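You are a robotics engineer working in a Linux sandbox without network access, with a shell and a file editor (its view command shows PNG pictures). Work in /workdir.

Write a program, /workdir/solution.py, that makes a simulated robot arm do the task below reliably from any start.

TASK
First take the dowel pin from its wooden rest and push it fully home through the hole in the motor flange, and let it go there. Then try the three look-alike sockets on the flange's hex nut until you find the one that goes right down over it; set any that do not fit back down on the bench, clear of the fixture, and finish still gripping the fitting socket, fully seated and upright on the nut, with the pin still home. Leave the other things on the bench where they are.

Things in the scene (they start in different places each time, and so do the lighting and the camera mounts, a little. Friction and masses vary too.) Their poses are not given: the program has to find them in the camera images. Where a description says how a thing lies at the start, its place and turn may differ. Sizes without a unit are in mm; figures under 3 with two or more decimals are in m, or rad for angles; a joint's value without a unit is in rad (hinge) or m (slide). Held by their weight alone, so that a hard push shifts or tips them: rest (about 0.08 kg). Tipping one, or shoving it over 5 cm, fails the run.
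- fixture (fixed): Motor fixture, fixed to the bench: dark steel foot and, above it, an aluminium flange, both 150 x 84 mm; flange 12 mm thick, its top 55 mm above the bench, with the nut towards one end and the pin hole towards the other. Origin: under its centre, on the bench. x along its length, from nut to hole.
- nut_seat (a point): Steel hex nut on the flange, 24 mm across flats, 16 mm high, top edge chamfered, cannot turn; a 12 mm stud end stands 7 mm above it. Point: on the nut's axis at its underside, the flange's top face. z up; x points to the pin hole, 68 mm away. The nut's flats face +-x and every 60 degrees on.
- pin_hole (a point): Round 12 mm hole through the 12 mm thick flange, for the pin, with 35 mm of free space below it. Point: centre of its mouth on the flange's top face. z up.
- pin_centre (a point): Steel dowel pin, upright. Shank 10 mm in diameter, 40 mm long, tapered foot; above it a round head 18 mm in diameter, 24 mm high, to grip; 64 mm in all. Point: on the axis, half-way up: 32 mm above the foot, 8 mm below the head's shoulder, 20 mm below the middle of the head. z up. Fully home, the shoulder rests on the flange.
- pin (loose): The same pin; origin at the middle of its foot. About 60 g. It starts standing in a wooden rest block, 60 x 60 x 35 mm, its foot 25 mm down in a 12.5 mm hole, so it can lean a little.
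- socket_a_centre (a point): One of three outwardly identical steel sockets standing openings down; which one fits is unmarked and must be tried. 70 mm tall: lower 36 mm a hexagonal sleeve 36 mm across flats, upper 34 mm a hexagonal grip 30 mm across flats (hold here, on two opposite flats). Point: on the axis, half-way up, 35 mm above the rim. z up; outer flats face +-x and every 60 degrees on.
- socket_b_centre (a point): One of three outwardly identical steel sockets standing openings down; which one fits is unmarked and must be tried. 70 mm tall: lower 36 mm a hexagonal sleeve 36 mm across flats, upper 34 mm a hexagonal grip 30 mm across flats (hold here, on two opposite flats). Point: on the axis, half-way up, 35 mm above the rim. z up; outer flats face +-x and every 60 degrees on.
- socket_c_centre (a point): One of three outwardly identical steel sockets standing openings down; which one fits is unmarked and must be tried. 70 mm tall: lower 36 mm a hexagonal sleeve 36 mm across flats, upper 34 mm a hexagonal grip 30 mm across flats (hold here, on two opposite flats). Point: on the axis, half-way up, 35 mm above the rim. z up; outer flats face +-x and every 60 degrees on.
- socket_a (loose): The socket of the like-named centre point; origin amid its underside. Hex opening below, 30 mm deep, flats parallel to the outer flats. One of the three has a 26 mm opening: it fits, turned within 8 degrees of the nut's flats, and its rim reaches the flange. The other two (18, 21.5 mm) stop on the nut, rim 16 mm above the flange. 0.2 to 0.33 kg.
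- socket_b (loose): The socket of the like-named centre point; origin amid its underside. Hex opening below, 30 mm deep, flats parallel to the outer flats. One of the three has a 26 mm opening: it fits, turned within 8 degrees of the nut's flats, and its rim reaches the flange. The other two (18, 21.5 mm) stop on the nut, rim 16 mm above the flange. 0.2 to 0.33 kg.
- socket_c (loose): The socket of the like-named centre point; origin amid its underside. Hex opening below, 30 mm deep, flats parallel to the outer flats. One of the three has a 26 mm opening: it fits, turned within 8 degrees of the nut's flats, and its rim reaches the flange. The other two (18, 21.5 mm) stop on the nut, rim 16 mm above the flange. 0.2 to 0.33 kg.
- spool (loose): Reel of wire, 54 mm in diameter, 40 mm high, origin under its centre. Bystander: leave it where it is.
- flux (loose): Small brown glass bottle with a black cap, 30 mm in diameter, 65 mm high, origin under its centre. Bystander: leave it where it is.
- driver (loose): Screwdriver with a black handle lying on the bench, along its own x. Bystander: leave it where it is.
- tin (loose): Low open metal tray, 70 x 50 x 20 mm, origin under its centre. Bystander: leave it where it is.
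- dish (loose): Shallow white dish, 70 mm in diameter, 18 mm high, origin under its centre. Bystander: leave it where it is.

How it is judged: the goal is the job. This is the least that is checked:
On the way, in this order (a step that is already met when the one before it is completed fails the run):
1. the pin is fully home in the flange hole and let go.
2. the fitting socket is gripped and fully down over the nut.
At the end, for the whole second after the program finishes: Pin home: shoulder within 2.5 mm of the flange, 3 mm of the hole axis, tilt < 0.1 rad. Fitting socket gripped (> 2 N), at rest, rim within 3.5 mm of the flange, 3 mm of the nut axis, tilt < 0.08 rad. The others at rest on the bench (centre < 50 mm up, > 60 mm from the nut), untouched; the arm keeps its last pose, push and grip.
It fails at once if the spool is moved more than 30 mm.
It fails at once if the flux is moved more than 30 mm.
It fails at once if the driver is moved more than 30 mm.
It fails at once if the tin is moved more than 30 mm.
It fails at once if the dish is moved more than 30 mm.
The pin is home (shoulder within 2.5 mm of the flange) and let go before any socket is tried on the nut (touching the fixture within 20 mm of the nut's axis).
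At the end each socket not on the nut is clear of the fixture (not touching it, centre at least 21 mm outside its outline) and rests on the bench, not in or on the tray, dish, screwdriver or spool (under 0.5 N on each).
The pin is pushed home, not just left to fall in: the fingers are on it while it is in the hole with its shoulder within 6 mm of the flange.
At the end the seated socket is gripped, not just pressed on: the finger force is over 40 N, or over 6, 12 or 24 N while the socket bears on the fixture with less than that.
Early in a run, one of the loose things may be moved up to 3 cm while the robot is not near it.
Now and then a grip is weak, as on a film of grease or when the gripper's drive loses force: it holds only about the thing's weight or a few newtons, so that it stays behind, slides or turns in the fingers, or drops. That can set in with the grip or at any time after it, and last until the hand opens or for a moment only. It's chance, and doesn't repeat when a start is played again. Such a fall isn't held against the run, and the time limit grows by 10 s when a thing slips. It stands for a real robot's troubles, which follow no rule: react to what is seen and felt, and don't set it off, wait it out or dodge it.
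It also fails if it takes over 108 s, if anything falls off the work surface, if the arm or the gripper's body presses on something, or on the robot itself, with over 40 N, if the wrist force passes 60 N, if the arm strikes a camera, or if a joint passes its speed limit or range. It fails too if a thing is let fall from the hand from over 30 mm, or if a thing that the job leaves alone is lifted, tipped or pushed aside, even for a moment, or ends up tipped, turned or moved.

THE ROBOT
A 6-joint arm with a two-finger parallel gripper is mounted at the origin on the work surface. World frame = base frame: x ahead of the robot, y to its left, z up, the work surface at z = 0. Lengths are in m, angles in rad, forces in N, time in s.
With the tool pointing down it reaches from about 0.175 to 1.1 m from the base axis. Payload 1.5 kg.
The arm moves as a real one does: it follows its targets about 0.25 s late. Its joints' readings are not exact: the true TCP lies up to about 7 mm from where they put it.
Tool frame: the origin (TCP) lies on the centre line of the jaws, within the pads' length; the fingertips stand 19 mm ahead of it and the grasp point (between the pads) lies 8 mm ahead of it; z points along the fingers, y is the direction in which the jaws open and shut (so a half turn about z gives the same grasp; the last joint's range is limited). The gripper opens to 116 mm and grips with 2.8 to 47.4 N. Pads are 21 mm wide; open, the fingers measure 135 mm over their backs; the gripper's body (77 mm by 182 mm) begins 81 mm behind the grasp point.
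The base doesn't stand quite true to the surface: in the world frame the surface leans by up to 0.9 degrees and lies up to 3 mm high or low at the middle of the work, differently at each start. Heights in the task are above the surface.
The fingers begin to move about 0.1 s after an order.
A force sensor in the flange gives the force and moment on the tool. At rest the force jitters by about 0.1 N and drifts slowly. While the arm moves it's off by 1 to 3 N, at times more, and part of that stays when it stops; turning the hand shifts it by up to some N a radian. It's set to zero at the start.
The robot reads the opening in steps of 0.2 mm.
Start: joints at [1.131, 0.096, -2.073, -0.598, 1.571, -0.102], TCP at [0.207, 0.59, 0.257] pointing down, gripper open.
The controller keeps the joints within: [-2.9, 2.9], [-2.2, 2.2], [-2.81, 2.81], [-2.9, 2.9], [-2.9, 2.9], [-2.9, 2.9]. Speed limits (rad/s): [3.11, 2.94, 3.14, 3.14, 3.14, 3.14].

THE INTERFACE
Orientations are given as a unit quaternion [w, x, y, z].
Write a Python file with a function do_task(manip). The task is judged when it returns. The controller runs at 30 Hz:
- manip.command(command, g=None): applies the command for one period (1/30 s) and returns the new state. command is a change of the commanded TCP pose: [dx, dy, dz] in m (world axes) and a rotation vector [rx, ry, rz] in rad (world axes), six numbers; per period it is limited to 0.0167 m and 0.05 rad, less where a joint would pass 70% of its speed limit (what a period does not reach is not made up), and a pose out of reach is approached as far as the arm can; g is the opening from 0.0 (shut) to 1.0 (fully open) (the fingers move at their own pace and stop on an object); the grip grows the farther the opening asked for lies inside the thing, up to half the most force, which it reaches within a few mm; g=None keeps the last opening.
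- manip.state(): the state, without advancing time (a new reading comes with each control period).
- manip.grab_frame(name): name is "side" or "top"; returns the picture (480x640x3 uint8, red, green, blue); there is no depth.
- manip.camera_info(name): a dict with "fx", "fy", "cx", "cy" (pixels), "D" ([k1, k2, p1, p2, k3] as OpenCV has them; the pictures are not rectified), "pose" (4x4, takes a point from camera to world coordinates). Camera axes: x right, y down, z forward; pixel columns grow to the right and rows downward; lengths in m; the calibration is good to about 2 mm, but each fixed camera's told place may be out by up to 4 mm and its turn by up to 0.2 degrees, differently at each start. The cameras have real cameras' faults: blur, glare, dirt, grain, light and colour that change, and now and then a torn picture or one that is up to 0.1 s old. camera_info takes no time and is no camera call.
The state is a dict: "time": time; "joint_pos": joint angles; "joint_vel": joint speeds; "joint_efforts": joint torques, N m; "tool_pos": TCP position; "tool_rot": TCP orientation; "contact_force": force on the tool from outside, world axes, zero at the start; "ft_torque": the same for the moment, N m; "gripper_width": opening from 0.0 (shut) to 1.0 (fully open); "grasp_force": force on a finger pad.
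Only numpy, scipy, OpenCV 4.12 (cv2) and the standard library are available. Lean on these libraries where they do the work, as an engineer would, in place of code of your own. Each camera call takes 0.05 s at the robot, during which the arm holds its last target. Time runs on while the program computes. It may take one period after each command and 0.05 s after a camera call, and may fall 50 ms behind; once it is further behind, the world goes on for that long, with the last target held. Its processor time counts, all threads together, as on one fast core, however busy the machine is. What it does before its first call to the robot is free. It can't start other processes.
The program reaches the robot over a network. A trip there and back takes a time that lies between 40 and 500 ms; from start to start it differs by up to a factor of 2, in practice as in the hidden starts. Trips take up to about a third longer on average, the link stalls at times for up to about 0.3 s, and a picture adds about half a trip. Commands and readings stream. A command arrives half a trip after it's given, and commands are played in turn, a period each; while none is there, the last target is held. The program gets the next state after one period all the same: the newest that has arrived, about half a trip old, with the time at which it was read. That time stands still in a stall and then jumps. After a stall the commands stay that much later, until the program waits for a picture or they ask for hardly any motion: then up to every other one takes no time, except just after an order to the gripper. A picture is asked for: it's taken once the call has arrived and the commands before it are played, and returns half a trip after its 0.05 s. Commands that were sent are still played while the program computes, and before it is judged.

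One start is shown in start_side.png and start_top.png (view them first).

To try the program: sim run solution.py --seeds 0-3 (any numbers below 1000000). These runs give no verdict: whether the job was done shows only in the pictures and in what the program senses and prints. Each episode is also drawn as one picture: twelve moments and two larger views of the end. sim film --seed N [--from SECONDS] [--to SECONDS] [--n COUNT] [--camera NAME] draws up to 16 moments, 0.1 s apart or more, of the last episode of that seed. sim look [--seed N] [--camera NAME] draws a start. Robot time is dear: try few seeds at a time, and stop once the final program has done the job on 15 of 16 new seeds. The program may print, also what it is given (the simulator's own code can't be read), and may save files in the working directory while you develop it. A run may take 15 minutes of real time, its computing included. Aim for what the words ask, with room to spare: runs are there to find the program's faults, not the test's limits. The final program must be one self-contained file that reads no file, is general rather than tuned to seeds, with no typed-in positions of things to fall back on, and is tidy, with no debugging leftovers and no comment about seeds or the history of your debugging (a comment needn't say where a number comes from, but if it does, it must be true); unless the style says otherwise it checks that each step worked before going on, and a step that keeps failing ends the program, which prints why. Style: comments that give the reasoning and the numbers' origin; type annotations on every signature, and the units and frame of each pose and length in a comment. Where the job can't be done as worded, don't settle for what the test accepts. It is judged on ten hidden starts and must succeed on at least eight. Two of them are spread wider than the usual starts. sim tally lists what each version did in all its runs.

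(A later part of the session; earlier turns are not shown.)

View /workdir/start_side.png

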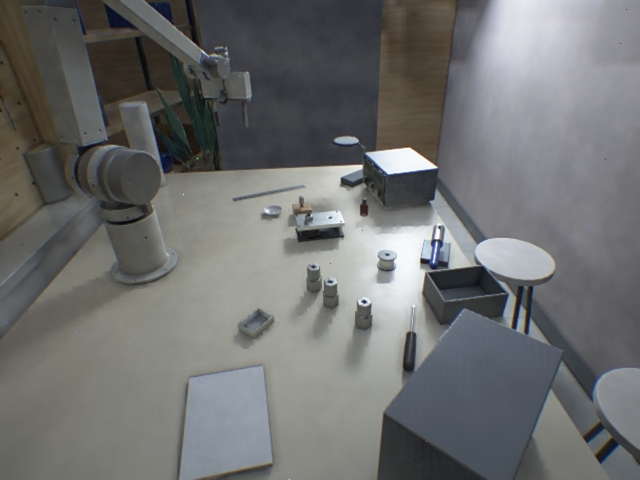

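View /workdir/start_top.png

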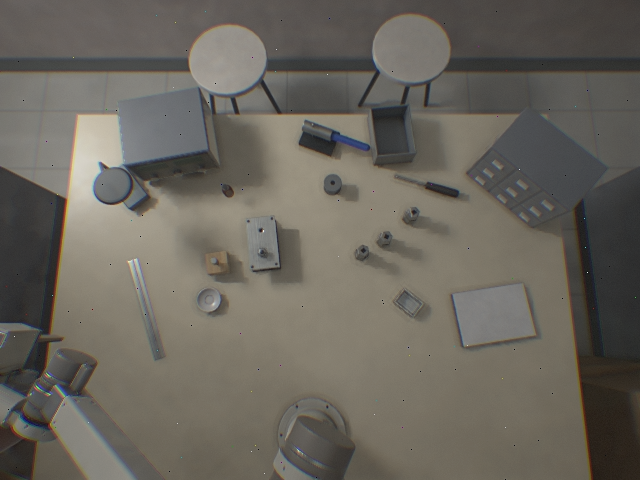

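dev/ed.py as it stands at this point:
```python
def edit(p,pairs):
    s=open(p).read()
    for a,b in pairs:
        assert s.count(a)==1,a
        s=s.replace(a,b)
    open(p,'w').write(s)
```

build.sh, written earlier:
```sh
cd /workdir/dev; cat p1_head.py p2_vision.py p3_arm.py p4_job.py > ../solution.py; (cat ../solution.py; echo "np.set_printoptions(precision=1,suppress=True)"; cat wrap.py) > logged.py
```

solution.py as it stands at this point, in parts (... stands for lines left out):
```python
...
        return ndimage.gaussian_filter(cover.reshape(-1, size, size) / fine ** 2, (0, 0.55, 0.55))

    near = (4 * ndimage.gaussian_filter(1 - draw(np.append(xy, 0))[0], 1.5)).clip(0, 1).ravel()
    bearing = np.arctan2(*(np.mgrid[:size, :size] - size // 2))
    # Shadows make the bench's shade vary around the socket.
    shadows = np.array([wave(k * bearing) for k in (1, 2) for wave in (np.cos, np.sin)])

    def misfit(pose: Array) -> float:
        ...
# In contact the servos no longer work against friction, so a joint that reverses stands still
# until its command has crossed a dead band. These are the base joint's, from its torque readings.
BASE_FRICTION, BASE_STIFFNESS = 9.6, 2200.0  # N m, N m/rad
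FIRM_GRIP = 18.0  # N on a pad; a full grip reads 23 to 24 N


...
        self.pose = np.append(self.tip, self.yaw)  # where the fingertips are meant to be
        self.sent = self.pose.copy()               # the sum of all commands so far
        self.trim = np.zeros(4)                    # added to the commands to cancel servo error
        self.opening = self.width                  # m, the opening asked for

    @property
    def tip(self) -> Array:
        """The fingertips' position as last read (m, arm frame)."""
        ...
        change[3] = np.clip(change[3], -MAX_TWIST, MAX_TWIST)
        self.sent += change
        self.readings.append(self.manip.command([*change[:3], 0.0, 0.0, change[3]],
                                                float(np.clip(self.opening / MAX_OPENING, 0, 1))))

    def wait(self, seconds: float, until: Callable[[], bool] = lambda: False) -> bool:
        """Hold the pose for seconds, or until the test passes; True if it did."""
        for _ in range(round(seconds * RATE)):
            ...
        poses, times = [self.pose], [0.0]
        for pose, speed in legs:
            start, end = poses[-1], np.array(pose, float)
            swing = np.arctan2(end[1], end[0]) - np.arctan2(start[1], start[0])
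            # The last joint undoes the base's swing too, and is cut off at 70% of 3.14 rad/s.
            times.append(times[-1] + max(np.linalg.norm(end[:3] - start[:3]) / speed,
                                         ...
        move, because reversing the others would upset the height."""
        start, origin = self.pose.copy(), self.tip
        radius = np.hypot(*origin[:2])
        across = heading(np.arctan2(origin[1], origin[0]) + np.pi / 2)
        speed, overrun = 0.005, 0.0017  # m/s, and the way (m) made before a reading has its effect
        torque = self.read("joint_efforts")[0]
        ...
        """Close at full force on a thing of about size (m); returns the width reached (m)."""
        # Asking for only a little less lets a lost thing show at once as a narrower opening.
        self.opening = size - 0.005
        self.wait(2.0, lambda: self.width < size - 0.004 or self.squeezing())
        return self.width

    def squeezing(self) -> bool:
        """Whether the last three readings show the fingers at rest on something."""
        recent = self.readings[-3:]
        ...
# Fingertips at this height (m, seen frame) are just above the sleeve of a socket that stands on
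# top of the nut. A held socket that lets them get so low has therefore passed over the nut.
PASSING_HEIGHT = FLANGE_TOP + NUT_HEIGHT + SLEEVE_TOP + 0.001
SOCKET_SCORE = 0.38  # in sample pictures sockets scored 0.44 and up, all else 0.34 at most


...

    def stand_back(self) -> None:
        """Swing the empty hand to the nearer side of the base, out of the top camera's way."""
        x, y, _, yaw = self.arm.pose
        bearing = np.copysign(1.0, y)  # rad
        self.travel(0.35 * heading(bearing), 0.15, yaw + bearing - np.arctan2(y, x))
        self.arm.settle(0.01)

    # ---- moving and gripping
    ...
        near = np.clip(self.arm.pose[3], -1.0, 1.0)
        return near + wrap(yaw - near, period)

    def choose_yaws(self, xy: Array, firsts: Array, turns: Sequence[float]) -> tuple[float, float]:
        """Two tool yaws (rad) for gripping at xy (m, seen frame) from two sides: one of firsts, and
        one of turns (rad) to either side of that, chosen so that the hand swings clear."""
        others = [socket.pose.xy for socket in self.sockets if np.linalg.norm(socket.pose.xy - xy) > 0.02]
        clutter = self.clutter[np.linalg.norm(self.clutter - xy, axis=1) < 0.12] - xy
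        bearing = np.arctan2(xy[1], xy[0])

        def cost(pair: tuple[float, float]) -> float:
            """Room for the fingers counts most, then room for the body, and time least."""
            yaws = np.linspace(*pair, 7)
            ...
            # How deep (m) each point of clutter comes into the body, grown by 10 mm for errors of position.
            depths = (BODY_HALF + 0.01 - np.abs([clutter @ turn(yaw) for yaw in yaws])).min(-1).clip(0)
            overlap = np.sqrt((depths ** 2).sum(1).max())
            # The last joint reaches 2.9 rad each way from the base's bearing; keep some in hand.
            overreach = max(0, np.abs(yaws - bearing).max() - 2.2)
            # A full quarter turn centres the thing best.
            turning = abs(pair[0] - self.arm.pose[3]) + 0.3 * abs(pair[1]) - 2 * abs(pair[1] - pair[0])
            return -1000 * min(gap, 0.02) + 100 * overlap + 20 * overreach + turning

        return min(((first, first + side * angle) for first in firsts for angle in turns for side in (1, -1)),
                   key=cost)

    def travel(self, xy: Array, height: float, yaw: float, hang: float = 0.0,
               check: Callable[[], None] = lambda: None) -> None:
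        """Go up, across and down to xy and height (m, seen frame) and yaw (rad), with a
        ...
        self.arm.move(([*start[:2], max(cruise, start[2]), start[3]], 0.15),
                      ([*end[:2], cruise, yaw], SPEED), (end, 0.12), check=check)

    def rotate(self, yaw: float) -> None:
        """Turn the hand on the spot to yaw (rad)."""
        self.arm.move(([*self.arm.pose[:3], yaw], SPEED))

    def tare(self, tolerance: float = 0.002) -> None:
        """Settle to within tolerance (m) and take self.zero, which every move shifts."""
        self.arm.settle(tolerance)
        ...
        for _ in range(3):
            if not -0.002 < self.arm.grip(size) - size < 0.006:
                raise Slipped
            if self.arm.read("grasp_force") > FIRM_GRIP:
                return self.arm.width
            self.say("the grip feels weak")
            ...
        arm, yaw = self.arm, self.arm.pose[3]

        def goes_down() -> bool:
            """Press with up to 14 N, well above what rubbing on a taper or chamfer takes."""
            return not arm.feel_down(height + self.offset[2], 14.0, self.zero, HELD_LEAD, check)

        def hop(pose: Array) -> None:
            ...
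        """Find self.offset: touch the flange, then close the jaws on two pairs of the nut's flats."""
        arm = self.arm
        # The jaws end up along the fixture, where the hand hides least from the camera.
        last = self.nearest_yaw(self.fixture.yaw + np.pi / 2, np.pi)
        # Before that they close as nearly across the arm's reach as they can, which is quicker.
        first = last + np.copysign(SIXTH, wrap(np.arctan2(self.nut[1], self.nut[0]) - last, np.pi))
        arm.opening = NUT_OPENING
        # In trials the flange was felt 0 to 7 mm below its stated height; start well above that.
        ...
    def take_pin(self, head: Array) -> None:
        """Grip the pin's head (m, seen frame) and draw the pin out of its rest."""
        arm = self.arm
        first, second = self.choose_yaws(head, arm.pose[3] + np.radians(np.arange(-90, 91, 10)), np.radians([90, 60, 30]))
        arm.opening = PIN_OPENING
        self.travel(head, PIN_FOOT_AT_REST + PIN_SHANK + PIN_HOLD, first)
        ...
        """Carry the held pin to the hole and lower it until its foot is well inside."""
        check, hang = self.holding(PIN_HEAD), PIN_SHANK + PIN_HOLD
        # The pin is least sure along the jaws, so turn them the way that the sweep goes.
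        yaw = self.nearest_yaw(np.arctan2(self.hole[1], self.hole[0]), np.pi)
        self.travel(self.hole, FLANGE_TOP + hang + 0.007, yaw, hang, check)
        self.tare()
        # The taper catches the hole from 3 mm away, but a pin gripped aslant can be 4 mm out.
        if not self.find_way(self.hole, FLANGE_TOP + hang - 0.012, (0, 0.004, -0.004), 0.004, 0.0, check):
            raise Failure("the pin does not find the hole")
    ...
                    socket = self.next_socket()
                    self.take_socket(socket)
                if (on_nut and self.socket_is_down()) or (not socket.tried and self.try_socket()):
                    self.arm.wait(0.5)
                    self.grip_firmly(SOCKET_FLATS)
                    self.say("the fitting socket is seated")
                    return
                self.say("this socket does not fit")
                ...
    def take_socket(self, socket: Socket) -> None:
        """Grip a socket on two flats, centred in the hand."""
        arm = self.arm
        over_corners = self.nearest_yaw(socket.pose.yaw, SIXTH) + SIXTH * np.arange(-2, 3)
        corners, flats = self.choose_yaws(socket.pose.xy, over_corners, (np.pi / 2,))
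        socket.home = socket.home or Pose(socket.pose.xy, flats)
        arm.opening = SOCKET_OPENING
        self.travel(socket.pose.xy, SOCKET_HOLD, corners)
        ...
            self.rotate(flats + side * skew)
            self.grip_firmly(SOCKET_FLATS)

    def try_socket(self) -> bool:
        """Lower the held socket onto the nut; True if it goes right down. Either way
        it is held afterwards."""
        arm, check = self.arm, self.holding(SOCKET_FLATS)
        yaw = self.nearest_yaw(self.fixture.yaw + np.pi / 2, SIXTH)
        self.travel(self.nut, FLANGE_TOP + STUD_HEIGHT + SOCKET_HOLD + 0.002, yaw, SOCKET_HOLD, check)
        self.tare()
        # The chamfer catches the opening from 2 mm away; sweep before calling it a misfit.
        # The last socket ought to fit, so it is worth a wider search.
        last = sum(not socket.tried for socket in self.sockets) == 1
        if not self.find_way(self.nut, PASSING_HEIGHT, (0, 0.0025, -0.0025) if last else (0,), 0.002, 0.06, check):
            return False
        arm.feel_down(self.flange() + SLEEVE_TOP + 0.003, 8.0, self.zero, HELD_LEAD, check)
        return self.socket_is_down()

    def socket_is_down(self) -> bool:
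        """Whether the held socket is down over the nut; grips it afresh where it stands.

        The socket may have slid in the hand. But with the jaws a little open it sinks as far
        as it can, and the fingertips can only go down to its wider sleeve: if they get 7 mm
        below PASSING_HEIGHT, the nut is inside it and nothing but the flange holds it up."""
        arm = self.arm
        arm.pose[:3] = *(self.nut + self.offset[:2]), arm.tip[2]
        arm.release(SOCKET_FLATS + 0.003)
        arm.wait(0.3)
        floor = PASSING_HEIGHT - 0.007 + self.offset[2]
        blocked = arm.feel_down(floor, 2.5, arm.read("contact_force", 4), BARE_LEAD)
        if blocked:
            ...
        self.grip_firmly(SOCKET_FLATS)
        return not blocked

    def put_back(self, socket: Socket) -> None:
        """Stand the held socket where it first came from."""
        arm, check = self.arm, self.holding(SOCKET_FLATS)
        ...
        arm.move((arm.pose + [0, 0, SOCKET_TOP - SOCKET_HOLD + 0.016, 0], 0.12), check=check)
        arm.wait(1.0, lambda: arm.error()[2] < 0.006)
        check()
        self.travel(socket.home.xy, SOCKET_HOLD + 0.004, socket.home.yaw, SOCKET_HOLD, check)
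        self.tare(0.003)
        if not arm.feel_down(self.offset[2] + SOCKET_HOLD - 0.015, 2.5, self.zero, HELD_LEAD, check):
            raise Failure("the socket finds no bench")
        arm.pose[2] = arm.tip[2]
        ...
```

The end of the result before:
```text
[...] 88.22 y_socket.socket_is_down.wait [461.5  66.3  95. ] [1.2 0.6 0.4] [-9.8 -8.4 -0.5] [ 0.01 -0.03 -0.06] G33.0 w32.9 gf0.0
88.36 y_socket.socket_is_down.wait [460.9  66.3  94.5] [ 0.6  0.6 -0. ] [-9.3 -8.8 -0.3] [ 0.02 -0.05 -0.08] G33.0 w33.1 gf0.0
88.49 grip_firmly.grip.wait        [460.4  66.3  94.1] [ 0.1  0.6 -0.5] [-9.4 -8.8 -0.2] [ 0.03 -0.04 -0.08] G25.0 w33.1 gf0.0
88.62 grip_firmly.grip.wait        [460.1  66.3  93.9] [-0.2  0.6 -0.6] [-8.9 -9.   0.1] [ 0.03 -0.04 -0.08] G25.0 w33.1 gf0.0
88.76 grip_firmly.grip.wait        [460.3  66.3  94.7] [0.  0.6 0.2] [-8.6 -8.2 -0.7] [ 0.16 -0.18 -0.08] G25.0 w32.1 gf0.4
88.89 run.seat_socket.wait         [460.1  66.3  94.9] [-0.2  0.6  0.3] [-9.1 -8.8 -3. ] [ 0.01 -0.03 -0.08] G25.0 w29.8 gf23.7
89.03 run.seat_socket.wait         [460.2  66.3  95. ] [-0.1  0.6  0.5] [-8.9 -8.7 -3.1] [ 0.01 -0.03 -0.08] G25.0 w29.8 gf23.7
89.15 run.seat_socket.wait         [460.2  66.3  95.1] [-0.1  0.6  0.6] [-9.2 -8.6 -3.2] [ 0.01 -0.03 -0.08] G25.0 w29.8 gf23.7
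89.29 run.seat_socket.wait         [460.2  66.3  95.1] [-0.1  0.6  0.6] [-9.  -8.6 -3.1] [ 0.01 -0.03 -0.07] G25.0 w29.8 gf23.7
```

```bash
cd /workdir; python3 - <<'E'
import sys; sys.path.insert(0,'dev')
from ed import edit
edit('dev/p3_arm.py',[
('FIRM_GRIP = 18.0  # N on a pad; a full grip reads 23 to 24 N','FIRM_GRIP = 22.3  # N on a pad; sound grips were seen to read 23.0 and up, weak ones 21.5 at most'),
('''        self.opening = self.width                  # m, the opening asked for
''','''        self.opening = self.width                  # m, the opening asked for
        self.faltered = False                      # whether the grip has been weak since it was taken
'''),
('''float(np.clip(self.opening / MAX_OPENING, 0, 1))))
''','''float(np.clip(self.opening / MAX_OPENING, 0, 1))))
        self.faltered |= self.readings[-1]["grasp_force"] < FIRM_GRIP
'''),
('''or self.squeezing())
        return self.width
''','''or self.squeezing())
        self.faltered = self.read("grasp_force") < FIRM_GRIP
        return self.width
''')])
s=open('dev/p4_job.py').read()
a=s.index('    def travel('); b=s.index('    def rotate(')
s=s[:a]+'''    def travel(self, xy: Array, height: float, yaw: float, check: Callable[[], None] = lambda: None) -> None:
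        """Go up, across and down to xy and height (m, seen frame) and yaw (rad)."""
        start, end = self.arm.pose, self.goal(xy, height, yaw)
        cruise = max(CLEAR_HEIGHT + self.offset[2], end[2])
        self.arm.move(([*start[:2], max(cruise, start[2]), start[3]], 0.15),
                      ([*end[:2], cruise, yaw], SPEED), (end, 0.12), check=check)

    def carry(self, xy: Array, height: float, yaw: float, hang: float, check: Callable[[], None]) -> None:
        """Bring the held thing, which hangs hang (m) below the fingertips, over xy at yaw (rad),
        and its foot down to height (m, seen frame), ready to be lowered by feel."""
        self.travel(xy, CLEAR_HEIGHT + hang, yaw, check)
        if self.arm.faltered:
            # It may hang lower now, by as much as the fingers overlapped it.
            self.say("the grip faltered on the way")
            height = min(height + SOCKET_TOP - SOCKET_HOLD, CLEAR_HEIGHT)
        self.arm.move((self.goal(xy, height + hang, yaw), 0.12), check=check)
        self.tare(0.002)

'''+s[b:]
a=s.index('    def try_socket('); b=s.index('    def socket_is_down(')
s=s[:a]+'''    def try_socket(self) -> bool:
        """Lower the held socket onto the nut; True if it goes right down. Either way
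        it is held afterwards."""
        arm, check = self.arm, self.holding(SOCKET_FLATS)

        def seats() -> bool:
            """Press it down, and test the seat unless it has plainly stopped on top of the nut."""
            arm.feel_down(self.flange() + SLEEVE_TOP + 0.003, PRESS, self.zero, HELD_LEAD, check)
            on_top = abs(arm.tip[2] - self.flange() - NUT_HEIGHT - SOCKET_HOLD) < 0.006
            return (arm.faltered or not on_top) and self.socket_is_down()

        yaw = self.nearest_yaw(self.fixture.yaw + np.pi / 2, SIXTH)
        self.carry(self.nut, FLANGE_TOP + STUD_HEIGHT + 0.002, yaw, SOCKET_HOLD, check)
        if seats():
            return True
        # The chamfer catches the opening from 2 mm away; sweep before calling it a misfit.
        # The last socket ought to fit, so it is worth a wider search.
        last = sum(not socket.tried for socket in self.sockets) == 1
        passed = self.find_way(self.nut, PASSING_HEIGHT, (0, 0.0025, -0.0025) if last else (0,), 0.002, 0.06, check)
        return (passed or arm.faltered) and seats()

'''+s[b:]
open('dev/p4_job.py','w').write(s)
edit('dev/p4_job.py',[
('''SOCKET_SCORE =''','''PRESS = 14.0  # N on a thing that is to go in; sliding in over a taper or chamfer takes much less
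SOCKET_SCORE ='''),
('''            """Press with up to 14 N, well above what rubbing on a taper or chamfer takes."""
            return not arm.feel_down(height + self.offset[2], 14.0,''','''            """Whether pressing brings the fingertips down to height."""
            return not arm.feel_down(height + self.offset[2], PRESS,'''),
('def tare(self, tolerance: float = 0.002)','def tare(self, tolerance: float)'),
('''            if self.arm.read("grasp_force") > FIRM_GRIP:''','''            if not self.arm.faltered:'''),
('''    def choose_yaws(self, xy: Array, firsts: Array, turns: Sequence[float]) -> tuple[float, float]:
        """Two tool yaws (rad) for gripping at xy (m, seen frame) from two sides: one of firsts, and
        one of turns (rad) to either side of that, chosen so that the hand swings clear."""
''','''    def choose_yaws(self, xy: Array, yaw: float, period: float, turns: Sequence[float]) -> tuple[float, float]:
        """Two tool yaws (rad) for gripping at xy (m, seen frame) from two sides, such that the hand swings
        clear. The first equals yaw modulo period, and the second is one of turns (rad) away from it."""
'''),
('''        bearing = np.arctan2(xy[1], xy[0])

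        def cost''','''
        def cost'''),
('''            # The last joint reaches 2.9 rad each way from the base's bearing; keep some in hand.
            overreach = max(0, np.abs(yaws - bearing).max() - 2.2)
''',''),
(' + 20 * overreach',''),
('''        return min(((first, first + side * angle) for first in firsts for angle in turns for side in (1, -1)),
                   key=cost)
''','''        # The last joint reaches 2.9 rad each way from about the thing's bearing; keep some in hand.
        reach = 2.3
        firsts = bearing(xy) + np.arange((yaw - bearing(xy) + reach) % period - reach, reach, period)
        pairs = [(first, first + side * angle) for first in firsts for angle in turns for side in (1, -1)]
        return min((pair for pair in pairs if abs(pair[1] - bearing(xy)) < reach), key=cost)
'''),
('self.choose_yaws(head, arm.pose[3] + np.radians(np.arange(-90, 91, 10)), np.radians([90, 60, 30]))','self.choose_yaws(head, arm.pose[3], np.radians(10), np.radians([90, 60, 30]))'),
('''        over_corners = self.nearest_yaw(socket.pose.yaw, SIXTH) + SIXTH * np.arange(-2, 3)
        corners, flats = self.choose_yaws(socket.pose.xy, over_corners, (np.pi / 2,))
''','''        corners, flats = self.choose_yaws(socket.pose.xy, socket.pose.yaw, SIXTH, (np.pi / 2,))
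'''),
('''        x, y, _, yaw = self.arm.pose
        bearing = np.copysign(1.0, y)  # rad
        self.travel(0.35 * heading(bearing), 0.15, yaw + bearing - np.arctan2(y, x))
''','''        now = bearing(self.arm.pose[:2])
        aside = np.copysign(1.0, now)  # rad
        self.travel(0.35 * heading(aside), 0.15, self.arm.pose[3] + aside - now)
'''),
('''        last = self.nearest_yaw(self.fixture.yaw + np.pi / 2, np.pi)
''','''        skew = wrap(self.fixture.yaw + np.pi / 2 - bearing(self.nut), np.pi)
        last = bearing(self.nut) + skew
'''),
('last + np.copysign(SIXTH, wrap(np.arctan2(self.nut[1], self.nut[0]) - last, np.pi))','last - np.copysign(SIXTH, skew)'),
('''        yaw = self.nearest_yaw(np.arctan2(self.hole[1], self.hole[0]), np.pi)
        self.travel(self.hole, FLANGE_TOP + hang + 0.007, yaw, hang, check)
        self.tare()
''','''        self.carry(self.hole, FLANGE_TOP + 0.007, bearing(self.hole), hang, check)
'''),
('''        self.travel(socket.home.xy, SOCKET_HOLD + 0.004, socket.home.yaw, SOCKET_HOLD, check)
        self.tare(0.003)
''','''        self.carry(socket.home.xy, 0.004, socket.home.yaw, SOCKET_HOLD, check)
'''),
('''        arm.pose[:3] = *(self.nut + self.offset[:2]), arm.tip[2]
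        arm.release(SOCKET_FLATS + 0.003)
''','''        arm.pose[:3] = *(self.nut + self.offset[:2]), arm.tip[2]
        arm.release(SOCKET_FLATS + 0.003)
        arm.pose[2] = min(arm.pose[2], PASSING_HEIGHT + 0.003 + self.offset[2])  # no sleeve is that high
'''),
('''                    self.arm.wait(0.5)
                    self.grip_firmly(SOCKET_FLATS)
                    self.say(''','''                    self.hold_seated()
                    self.say('''),
('''    def put_back(''','''    def hold_seated(self) -> None:
        """Leave the gripped socket bearing lightly on the flange: the hand can creep as the jaws close."""
        for _ in range(4):
            self.arm.wait(0.5)
            load = self.arm.read("contact_force", 4)[2] - self.zero[2]  # N
            if 1 < load < 9:
                break
            self.arm.pose[2] += np.copysign(0.0004, load - 5)  # worth about 4 N
        self.grip_firmly(SOCKET_FLATS)

    def put_back('''),
])
edit('dev/p1_head.py',[('''def turn(''','''def bearing(xy: Array) -> float:
    """The angle (rad) at which a horizontal position (m) lies from the robot's base."""
    return float(np.arctan2(xy[1], xy[0]))


def turn(''')])
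edit('dev/p2_vision.py',[('''    bearing = np.arctan2(*(np.mgrid''','''    angle = np.arctan2(*(np.mgrid'''),('wave(k * bearing)','wave(k * angle)')])
edit('dev/p3_arm.py',[('np.arctan2(end[1], end[0]) - np.arctan2(start[1], start[0])','bearing(end[:2]) - bearing(start[:2])'),
('heading(np.arctan2(origin[1], origin[0]) + np.pi / 2)','heading(bearing(origin[:2]) + np.pi / 2)')])
E
sh dev/build.sh; sed -n '/^class Job/,$p' solution.py
```

```text
class Job:
    """The task's steps and what is known of the scene."""

    def __init__(self, manip: Any) -> None:
        self.manip = manip
        self.camera = Camera(manip.camera_info("top"))
        self.arm = Arm(manip)
        self.offset = np.zeros(3)  # arm frame less seen frame (m), felt at the nut
        self.zero = np.zeros(3)    # the force reading (N, world axes) with the load touching nothing
        self.fixture, picture = self.locate_fixture()                   # seen frame
        self.nut = self.fixture.xy + NUT_X * heading(self.fixture.yaw)  # m, seen frame
        self.hole = self.nut + NUT_TO_HOLE * heading(self.fixture.yaw)  # m, seen frame
        self.clutter = find_clutter(self.camera, picture, self.fixture)  # m, seen frame
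        self.sockets: list[Socket] = []
        self.update_sockets(picture)
        for socket in self.sockets:
            socket.sure = False  # things may still be moved early in the run

    def run(self) -> None:
        """Do the whole job, or raise Failure."""
        self.feel_fixture()
        self.home_pin()
        self.seat_socket()

    def say(self, message: str) -> None:
        """Report progress."""
        print(f"{self.arm.read('time'):5.1f} s  {message}")

    # ---- looking

    def picture(self, frames: int = 2) -> Array:
        """A cleaned picture from the top camera. The arm keeps its last command meanwhile."""
        return merge_frames([self.manip.grab_frame("top") for _ in range(frames)])

    def locate_fixture(self) -> tuple[Pose, Array]:
        """The fixture's pose (seen frame) and the picture that showed it."""
        for frames in (2, 4, 6):
            picture = self.picture(frames)
            fixture = find_fixture(self.camera, picture)
            if fixture is not None:
                return fixture, picture
        raise Failure("the fixture is not to be seen")

    def locate_pin(self) -> Array:
        """The head (m, seen frame) of the pin in its rest, looked for afresh."""
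        pin = find_pin(self.camera, self.picture())
        if pin is None:
            self.stand_back()
            pin = find_pin(self.camera, self.picture(4))
        if pin is None:
            raise Failure("the pin is not to be seen in its rest")
        return pin

    def update_sockets(self, picture: Array) -> None:
        """Bring up to date the sockets that the picture shows upright on the bench."""
        places, scores = socket_candidates(self.camera, picture)
        places = places[(scores > SOCKET_SCORE) & (outside_flange(self.fixture, places) > 0.005)][:3]
        free_places, free_sockets = set(range(len(places))), set(range(len(self.sockets)))
        # Nearest first, so that a socket that was moved can't take its neighbour's name.
        for distance, i, j in sorted((np.linalg.norm(places[i] - self.sockets[j].pose.xy), i, j)
                                     for i in free_places for j in free_sockets):
            socket = self.sockets[j]
            # A socket is moved by 30 mm at most, but one that was dropped can be anywhere.
            dropped = socket.home is not None and not socket.sure
            if i in free_places and j in free_sockets and (distance < 0.045 or dropped):
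                free_places.remove(i)
                free_sockets.remove(j)
                socket.sure = True
                if distance > 0.0025 or dropped:
                    socket.pose = fit_socket(self.camera, picture, places[i])
        for i in sorted(free_places)[:3 - len(self.sockets)]:
            self.sockets.append(Socket(fit_socket(self.camera, picture, places[i])))

    def stand_back(self) -> None:
        """Swing the empty hand to the nearer side of the base, out of the top camera's way."""
        now = bearing(self.arm.pose[:2])
        aside = np.copysign(1.0, now)  # rad
        self.travel(0.35 * heading(aside), 0.15, self.arm.pose[3] + aside - now)
        self.arm.settle(0.01)

    # ---- moving and gripping

    def goal(self, xy: Array, height: float, yaw: float) -> Array:
        """The arm pose (arm frame) for fingertips at xy and height (m, seen frame) and yaw (rad)."""
        return np.append(np.append(xy, height) + self.offset, yaw)

    def flange(self) -> float:
        """The height (m, arm frame) of the flange's top."""
        return FLANGE_TOP + self.offset[2]

    def over(self, xy: Array) -> bool:
        """Whether the last reading has the hand over xy (m, seen frame)."""
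        return bool(np.linalg.norm(self.arm.tip[:2] - self.offset[:2] - xy) < 0.008)

    def nearest_yaw(self, yaw: float, period: float) -> float:
        """The yaw (rad) equal to the given one modulo period that takes the least turning,
        leaning towards the middle of the last joint's range."""
        near = np.clip(self.arm.pose[3], -1.0, 1.0)
        return near + wrap(yaw - near, period)

    def choose_yaws(self, xy: Array, yaw: float, period: float, turns: Sequence[float]) -> tuple[float, float]:
        """Two tool yaws (rad) for gripping at xy (m, seen frame) from two sides, such that the hand swings
        clear. The first equals yaw modulo period, and the second is one of turns (rad) away from it."""
        others = [socket.pose.xy for socket in self.sockets if np.linalg.norm(socket.pose.xy - xy) > 0.02]
        clutter = self.clutter[np.linalg.norm(self.clutter - xy, axis=1) < 0.12] - xy

        def cost(pair: tuple[float, float]) -> float:
            """Room for the fingers counts most, then room for the body, and time least."""
            yaws = np.linspace(*pair, 7)
            jaws = 0.031 * heading(yaws + np.pi / 2)  # m, the open fingers' middles
            fingers = xy + np.vstack([jaws, -jaws])
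            gap = min([outside_flange(self.fixture, fingers).min()]
                      + [np.linalg.norm(fingers - other, axis=1).min() - 0.021 for other in others])
            # How deep (m) each point of clutter comes into the body, grown by 10 mm for errors of position.
            depths = (BODY_HALF + 0.01 - np.abs([clutter @ turn(yaw) for yaw in yaws])).min(-1).clip(0)
            overlap = np.sqrt((depths ** 2).sum(1).max())
            # A full quarter turn centres the thing best.
            turning = abs(pair[0] - self.arm.pose[3]) + 0.3 * abs(pair[1]) - 2 * abs(pair[1] - pair[0])
            return -1000 * min(gap, 0.02) + 100 * overlap + turning

        # The last joint reaches 2.9 rad each way from about the thing's bearing; keep some in hand.
        reach = 2.3
        firsts = bearing(xy) + np.arange((yaw - bearing(xy) + reach) % period - reach, reach, period)
        pairs = [(first, first + side * angle) for first in firsts for angle in turns for side in (1, -1)]
        return min((pair for pair in pairs if abs(pair[1] - bearing(xy)) < reach), key=cost)

    def travel(self, xy: Array, height: float, yaw: float, check: Callable[[], None] = lambda: None) -> None:
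        """Go up, across and down to xy and height (m, seen frame) and yaw (rad)."""
        start, end = self.arm.pose, self.goal(xy, height, yaw)
        cruise = max(CLEAR_HEIGHT + self.offset[2], end[2])
        self.arm.move(([*start[:2], max(cruise, start[2]), start[3]], 0.15),
                      ([*end[:2], cruise, yaw], SPEED), (end, 0.12), check=check)

    def carry(self, xy: Array, height: float, yaw: float, hang: float, check: Callable[[], None]) -> None:
        """Bring the held thing, which hangs hang (m) below the fingertips, over xy at yaw (rad),
        and its foot down to height (m, seen frame), ready to be lowered by feel."""
        self.travel(xy, CLEAR_HEIGHT + hang, yaw, check)
        if self.arm.faltered:
            # It may hang lower now, by as much as the fingers overlapped it.
            self.say("the grip faltered on the way")
            height = min(height + SOCKET_TOP - SOCKET_HOLD, CLEAR_HEIGHT)
        self.arm.move((self.goal(xy, height + hang, yaw), 0.12), check=check)
        self.tare(0.002)

    def rotate(self, yaw: float) -> None:
        """Turn the hand on the spot to yaw (rad)."""
        self.arm.move(([*self.arm.pose[:3], yaw], SPEED))

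    def tare(self, tolerance: float) -> None:
        """Settle to within tolerance (m) and take self.zero, which every move shifts."""
        self.arm.settle(tolerance)
        self.zero = self.arm.read("contact_force", 4)
        # An upward reading means that the load has slid down in the hand and is touching already.
        self.zero[2] = min(self.zero[2], 2.0)

    def grip_firmly(self, size: float) -> float:
        """Grip a thing of size (m), afresh if the grip feels weak; returns the width (m)."""
        for _ in range(3):
            if not -0.002 < self.arm.grip(size) - size < 0.006:
                raise Slipped
            if not self.arm.faltered:
                return self.arm.width
            self.say("the grip feels weak")
            self.arm.release(size + 0.008)
        raise Failure("the gripper has no force")

    def holding(self, size: float) -> Callable[[], None]:
        """A check that raises Slipped once a thing of size (m) is no longer between the fingers."""
        def check() -> None:
            if self.arm.width < size - 0.002:
                raise Slipped
        return check

    def find_way(self, xy: Array, height: float, shifts: Sequence[float], reach: float, twist: float,
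                 check: Callable[[], None]) -> bool:
        """Lower the held thing at xy until the fingertips are at height (m, seen frame); False if
        it won't go. Where it stops it is swept by reach (m) and twist (rad), and then set down
        afresh at each further shift (m) away from the robot."""
        arm, yaw = self.arm, self.arm.pose[3]

        def goes_down() -> bool:
            """Whether pressing brings the fingertips down to height."""
            return not arm.feel_down(height + self.offset[2], PRESS, self.zero, HELD_LEAD, check)

        def hop(pose: Array) -> None:
            """Lift the thing off, which frees the joints, and bring it over pose (arm frame)."""
            up, level = np.array([0, 0, 0.008, 0]), np.array([*pose[:2], arm.tip[2], pose[3]])
            arm.move((arm.pose + up, 0.06), (level + up, 0.03), (level + up / 2, 0.03), check=check)
            arm.settle(0.0015)

        for attempt, shift in enumerate(shifts):
            if attempt:
                hop(self.goal(xy + shift * xy / np.linalg.norm(xy), height, yaw))
            for _ in range(2):
                if goes_down():
                    return True
                if not arm.sweep(reach, twist, check):
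                    break
                dip = arm.pose.copy()
                if goes_down():
                    return True
                hop(dip)  # the hand lurches on as the friction lets go, and may have overshot
        return False

    # ---- the fixture

    def feel_fixture(self) -> None:
        """Find self.offset: touch the flange, then close the jaws on two pairs of the nut's flats."""
        arm = self.arm
        # The jaws end up along the fixture, where the hand hides least from the camera.
        skew = wrap(self.fixture.yaw + np.pi / 2 - bearing(self.nut), np.pi)
        last = bearing(self.nut) + skew
        # Before that they close as nearly across the arm's reach as they can, which is quicker.
        first = last - np.copysign(SIXTH, skew)
        arm.opening = NUT_OPENING
        # In trials the flange was felt 0 to 7 mm below its stated height; start well above that.
        arm.move((self.goal(self.nut, 0.11, first), SPEED), (self.goal(self.nut, FLANGE_TOP + 0.008, first), 0.12))
        arm.settle()
        arm.wait(0.5)
        arm.trim[:3] += arm.error()[:3]  # what is left of the servo error would eat up the small lead
        if not arm.feel_down(FLANGE_TOP - 0.015, 2.5, arm.read("contact_force", 5), BARE_LEAD):
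            raise Failure("the fingers find no flange where the camera puts it")
        self.offset[2] = arm.tip[2] - FLANGE_TOP
        arm.pose[2] = arm.tip[2] + 0.005
        if not arm.wait(2.0, lambda: arm.read("grasp_force") == 0 and arm.error()[2] < 0.0048):
            raise Failure("the fingers do not come off the flange")
        normals = heading(np.array([first, last]) + np.pi / 2)
        doubt = 0.0125  # m; camera and arm were found to disagree by up to 10 mm
        distances = [self.feel_nut(normals[0], doubt)]
        centred = arm.pose[:2] + normals[0] * (distances[0] - normals[0] @ arm.pose[:2])
        arm.move(([*centred, arm.pose[2], last], SPEED))
        distances.append(self.feel_nut(normals[1], doubt * np.sin(SIXTH)))
        self.offset[:2] = np.linalg.solve(normals, distances) - self.nut
        self.say(f"the nut is felt {np.round(1000 * self.offset, 1)} mm from where it was seen")

    def feel_nut(self, normal: Array, doubt: float) -> float:
        """Close the jaws along normal (unit, world axes) until one touches the nut, which is up to
        doubt (m) off centre, and open them again; returns its position along normal (m, arm frame)."""
        arm = self.arm
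        lead = np.interp(abs(normal @ self.nut) / np.linalg.norm(self.nut), (0.4, 0.7), JAW_LEADS)
        arm.opening = NUT_FLATS + 2 * doubt
        deadline = arm.read("time") + 10
        while arm.read("grasp_force") < 0.7:
            if arm.width < NUT_FLATS - 0.002 or arm.read("time") > deadline:
                raise Failure("the fingers find no nut where the camera puts it")
            arm.step()
            arm.opening = min(arm.opening, max(arm.opening - 0.12 * lead, arm.width - lead))
        # The nut pushes the finger that touches it towards the side on which it stands.
        before = np.mean([state["contact_force"] for state in arm.readings[-7:-2]], 0)
        side = np.sign((arm.read("contact_force") - before)[:2] @ normal)
        distance = arm.tip[:2] @ normal + side * max(arm.width - NUT_FLATS, 0) / 2
        arm.opening = NUT_OPENING
        arm.step()  # sent at once, because the jaw goes on pressing until this order arrives
        return distance

    # ---- the pin

    def home_pin(self) -> None:
        """Bring the pin from its rest, push it home and let it go."""
        in_hole = False
        for _ in range(4):
            try:
                if in_hole:
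                    self.regrip(self.hole, FLANGE_TOP + PIN_HOLD, PIN_HEAD)
                else:
                    self.take_pin(self.locate_pin())
                    self.enter_hole()
                if self.push_pin():
                    self.say("the pin is home")
                    return
                in_hole = True
            except Slipped:
                self.say("the pin slipped")
                in_hole = self.over(self.hole)
                self.arm.release(PIN_OPENING)
        raise Failure("the pin does not go home")

    def take_pin(self, head: Array) -> None:
        """Grip the pin's head (m, seen frame) and draw the pin out of its rest."""
        arm = self.arm
        first, second = self.choose_yaws(head, arm.pose[3], np.radians(10), np.radians([90, 60, 30]))
        arm.opening = PIN_OPENING
        self.travel(head, PIN_FOOT_AT_REST + PIN_SHANK + PIN_HOLD, first)
        # From here the arm hides none of the sockets, and it needs a moment to settle anyway.
        self.update_sockets(self.picture())
        arm.settle(0.0012)
        # Jaws centre a thing only in the direction in which they close, so grip both ways.
        arm.grip(PIN_HEAD)
        arm.release(PIN_OPENING)
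        self.rotate(second)
        # An upright pin was measured to read 17.3 mm; more means that friction has locked it aslant.
        if self.grip_firmly(PIN_HEAD) > 0.0176:
            arm.release(PIN_HEAD + 0.004)
            arm.wait(0.1)
            self.grip_firmly(PIN_HEAD)
        # Slowly, so that the light rest is not dragged along.
        arm.move((arm.pose + [0, 0, 0.030, 0], 0.06), check=self.holding(PIN_HEAD))

    def regrip(self, xy: Array, height: float, size: float) -> None:
        """Bring the open hand down to xy and height (m, seen frame) and grip the thing of
        size (m) that it has lost there."""
        self.arm.move((self.goal(xy, height, self.arm.pose[3]), 0.08))
        self.tare(0.0012)
        try:
            self.grip_firmly(size)
        except Slipped:
            raise Failure("the thing lost over the fixture is not there to be gripped again") from None

    def enter_hole(self) -> None:
        """Carry the held pin to the hole and lower it until its foot is well inside."""
        check, hang = self.holding(PIN_HEAD), PIN_SHANK + PIN_HOLD
        # The pin is least sure along the jaws, so turn them the way that the sweep goes.
        self.carry(self.hole, FLANGE_TOP + 0.007, bearing(self.hole), hang, check)
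        # The taper catches the hole from 3 mm away, but a pin gripped aslant can be 4 mm out.
        if not self.find_way(self.hole, FLANGE_TOP + hang - 0.012, (0, 0.004, -0.004), 0.004, 0.0, check):
            raise Failure("the pin does not find the hole")

    def push_pin(self) -> bool:
        """Push the pin down the hole and let go; True if its shoulder was felt to stop it."""
        arm, check = self.arm, self.holding(PIN_HEAD)
        # Nothing can stop the pin above this height (m, arm frame), so that stretch may go faster.
        free = self.flange() + PIN_HOLD + 0.008
        arm.feel_down(free, 10.0, self.zero, 1.8 * HELD_LEAD, check)
        # The fingers end above the flange, so a pin that slides in them gives no firm stop.
        firm = arm.feel_down(self.flange() + 0.001, 10.0, self.zero, HELD_LEAD, check)
        arm.pose[2] = arm.tip[2]
        arm.release(PIN_OPENING)
        return firm and arm.pose[2] < free - 0.001

    # ---- the sockets

    def seat_socket(self) -> None:
        """Try the sockets in turn, and stop holding the one that goes down over the nut."""
        self.update_sockets(self.picture())
        on_nut = False
        for _ in range(8):
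            try:
                if on_nut:
                    self.regrip(self.nut, PASSING_HEIGHT + 0.003, SOCKET_FLATS)
                else:
                    socket = self.next_socket()
                    self.take_socket(socket)
                if (on_nut and self.socket_is_down()) or (not socket.tried and self.try_socket()):
                    self.hold_seated()
                    self.say("the fitting socket is seated")
                    return
                self.say("this socket does not fit")
                socket.tried, on_nut = True, False
                self.put_back(socket)
            except Slipped:
                self.say("the socket slipped")
                on_nut = self.over(self.nut)
                self.arm.release(SOCKET_OPENING)
                if not on_nut:
                    socket.sure = False
                    self.stand_back()
                    self.update_sockets(self.picture())
        raise Failure("no socket goes down over the nut")

    def next_socket(self) -> Socket:
        """The socket to pick up next: the nearest that is untried, or that has been
        dropped closer to the fixture than the task allows (21 mm, and some to spare)."""
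        for _ in range(3):
            if len(self.sockets) == 3 and all(socket.tried for socket in self.sockets):
                self.say("the fitting socket must have missed the nut; trying again")
                for socket in self.sockets:
                    socket.tried = False
            waiting = [socket for socket in self.sockets if socket.sure
                       and (not socket.tried or outside_flange(self.fixture, socket.pose.xy) < 0.025)]
            if waiting:
                return min(waiting, key=lambda socket: np.linalg.norm(socket.pose.xy - self.nut))
            self.stand_back()
            self.update_sockets(self.picture(4))
        raise Failure("no untried socket is to be seen standing on the bench")

    def take_socket(self, socket: Socket) -> None:
        """Grip a socket on two flats, centred in the hand."""
        arm = self.arm
        corners, flats = self.choose_yaws(socket.pose.xy, socket.pose.yaw, SIXTH, (np.pi / 2,))
        socket.home = socket.home or Pose(socket.pose.xy, flats)
        arm.opening = SOCKET_OPENING
        self.travel(socket.pose.xy, SOCKET_HOLD, corners)
        arm.settle(0.0012)
        # Closing just to the width over the corners centres it that way without turning it.
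        arm.opening = SOCKET_FLATS / np.cos(SIXTH / 2)
        arm.wait(2.0, lambda: arm.width < arm.opening + 0.0008 or arm.squeezing())
        arm.release(SOCKET_OPENING)
        self.rotate(flats)
        # Pad friction can lock a socket askew. That shows as extra width, 0.3 mm a degree,
        # but not which way: try the same yaw again, then each side of it.
        square = SOCKET_FLATS - 0.0002  # m, the width read on a socket that lies square
        skew = np.radians((self.grip_firmly(SOCKET_FLATS) - square) / 0.0003)
        for side in (0, 1, -1):
            if arm.width < square + 0.0005:
                break
            arm.release(SOCKET_FLATS + 0.008)
            self.rotate(flats + side * skew)
            self.grip_firmly(SOCKET_FLATS)

    def try_socket(self) -> bool:
        """Lower the held socket onto the nut; True if it goes right down. Either way
        it is held afterwards."""
        arm, check = self.arm, self.holding(SOCKET_FLATS)

        def seats() -> bool:
            """Press it down, and test the seat unless it has plainly stopped on top of the nut."""
            arm.feel_down(self.flange() + SLEEVE_TOP + 0.003, PRESS, self.zero, HELD_LEAD, check)
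            on_top = abs(arm.tip[2] - self.flange() - NUT_HEIGHT - SOCKET_HOLD) < 0.006
            return (arm.faltered or not on_top) and self.socket_is_down()

        yaw = self.nearest_yaw(self.fixture.yaw + np.pi / 2, SIXTH)
        self.carry(self.nut, FLANGE_TOP + STUD_HEIGHT + 0.002, yaw, SOCKET_HOLD, check)
        if seats():
            return True
        # The chamfer catches the opening from 2 mm away; sweep before calling it a misfit.
        # The last socket ought to fit, so it is worth a wider search.
        last = sum(not socket.tried for socket in self.sockets) == 1
        passed = self.find_way(self.nut, PASSING_HEIGHT, (0, 0.0025, -0.0025) if last else (0,), 0.002, 0.06, check)
        return (passed or arm.faltered) and seats()

    def socket_is_down(self) -> bool:
        """Whether the held socket is down over the nut; grips it afresh where it stands.

        The socket may have slid in the hand. But with the jaws a little open it sinks as far
        as it can, and the fingertips can only go down to its wider sleeve: if they get 7 mm
        below PASSING_HEIGHT, the nut is inside it and nothing but the flange holds it up."""
        arm = self.arm
        arm.pose[:3] = *(self.nut + self.offset[:2]), arm.tip[2]
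        arm.release(SOCKET_FLATS + 0.003)
        arm.pose[2] = min(arm.pose[2], PASSING_HEIGHT + 0.003 + self.offset[2])  # no sleeve is that high
        arm.wait(0.3)
        floor = PASSING_HEIGHT - 0.007 + self.offset[2]
        blocked = arm.feel_down(floor, 2.5, arm.read("contact_force", 4), BARE_LEAD)
        if blocked:
            arm.move(([*arm.pose[:2], arm.tip[2] + SOCKET_HOLD - SLEEVE_TOP, arm.pose[3]], 0.05))
        arm.settle(0.0012)
        self.grip_firmly(SOCKET_FLATS)
        return not blocked

    def hold_seated(self) -> None:
        """Leave the gripped socket bearing lightly on the flange: the hand can creep as the jaws close."""
        for _ in range(4):
            self.arm.wait(0.5)
            load = self.arm.read("contact_force", 4)[2] - self.zero[2]  # N
            if 1 < load < 9:
                break
            self.arm.pose[2] += np.copysign(0.0004, load - 5)  # worth about 4 N
        self.grip_firmly(SOCKET_FLATS)

    def put_back(self, socket: Socket) -> None:
        """Stand the held socket where it first came from."""
        arm, check = self.arm, self.holding(SOCKET_FLATS)
        # Rise by more than the fingers overlap it before going sideways, so that
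        # a socket that stays behind on the nut is noticed, not swept off.
        arm.move((arm.pose + [0, 0, SOCKET_TOP - SOCKET_HOLD + 0.016, 0], 0.12), check=check)
        arm.wait(1.0, lambda: arm.error()[2] < 0.006)
        check()
        self.carry(socket.home.xy, 0.004, socket.home.yaw, SOCKET_HOLD, check)
        if not arm.feel_down(self.offset[2] + SOCKET_HOLD - 0.015, 2.5, self.zero, HELD_LEAD, check):
            raise Failure("the socket finds no bench")
        arm.pose[2] = arm.tip[2]
        arm.release(SOCKET_FLATS + 0.016)
        socket.pose = Pose(socket.home.xy, socket.home.yaw + np.pi / 2)


def do_task(manip: Any) -> None:
    """Entry point."""
    try:
        Job(manip).run()
    except Failure as failure:
        print(f"Stopped: {failure}")
```

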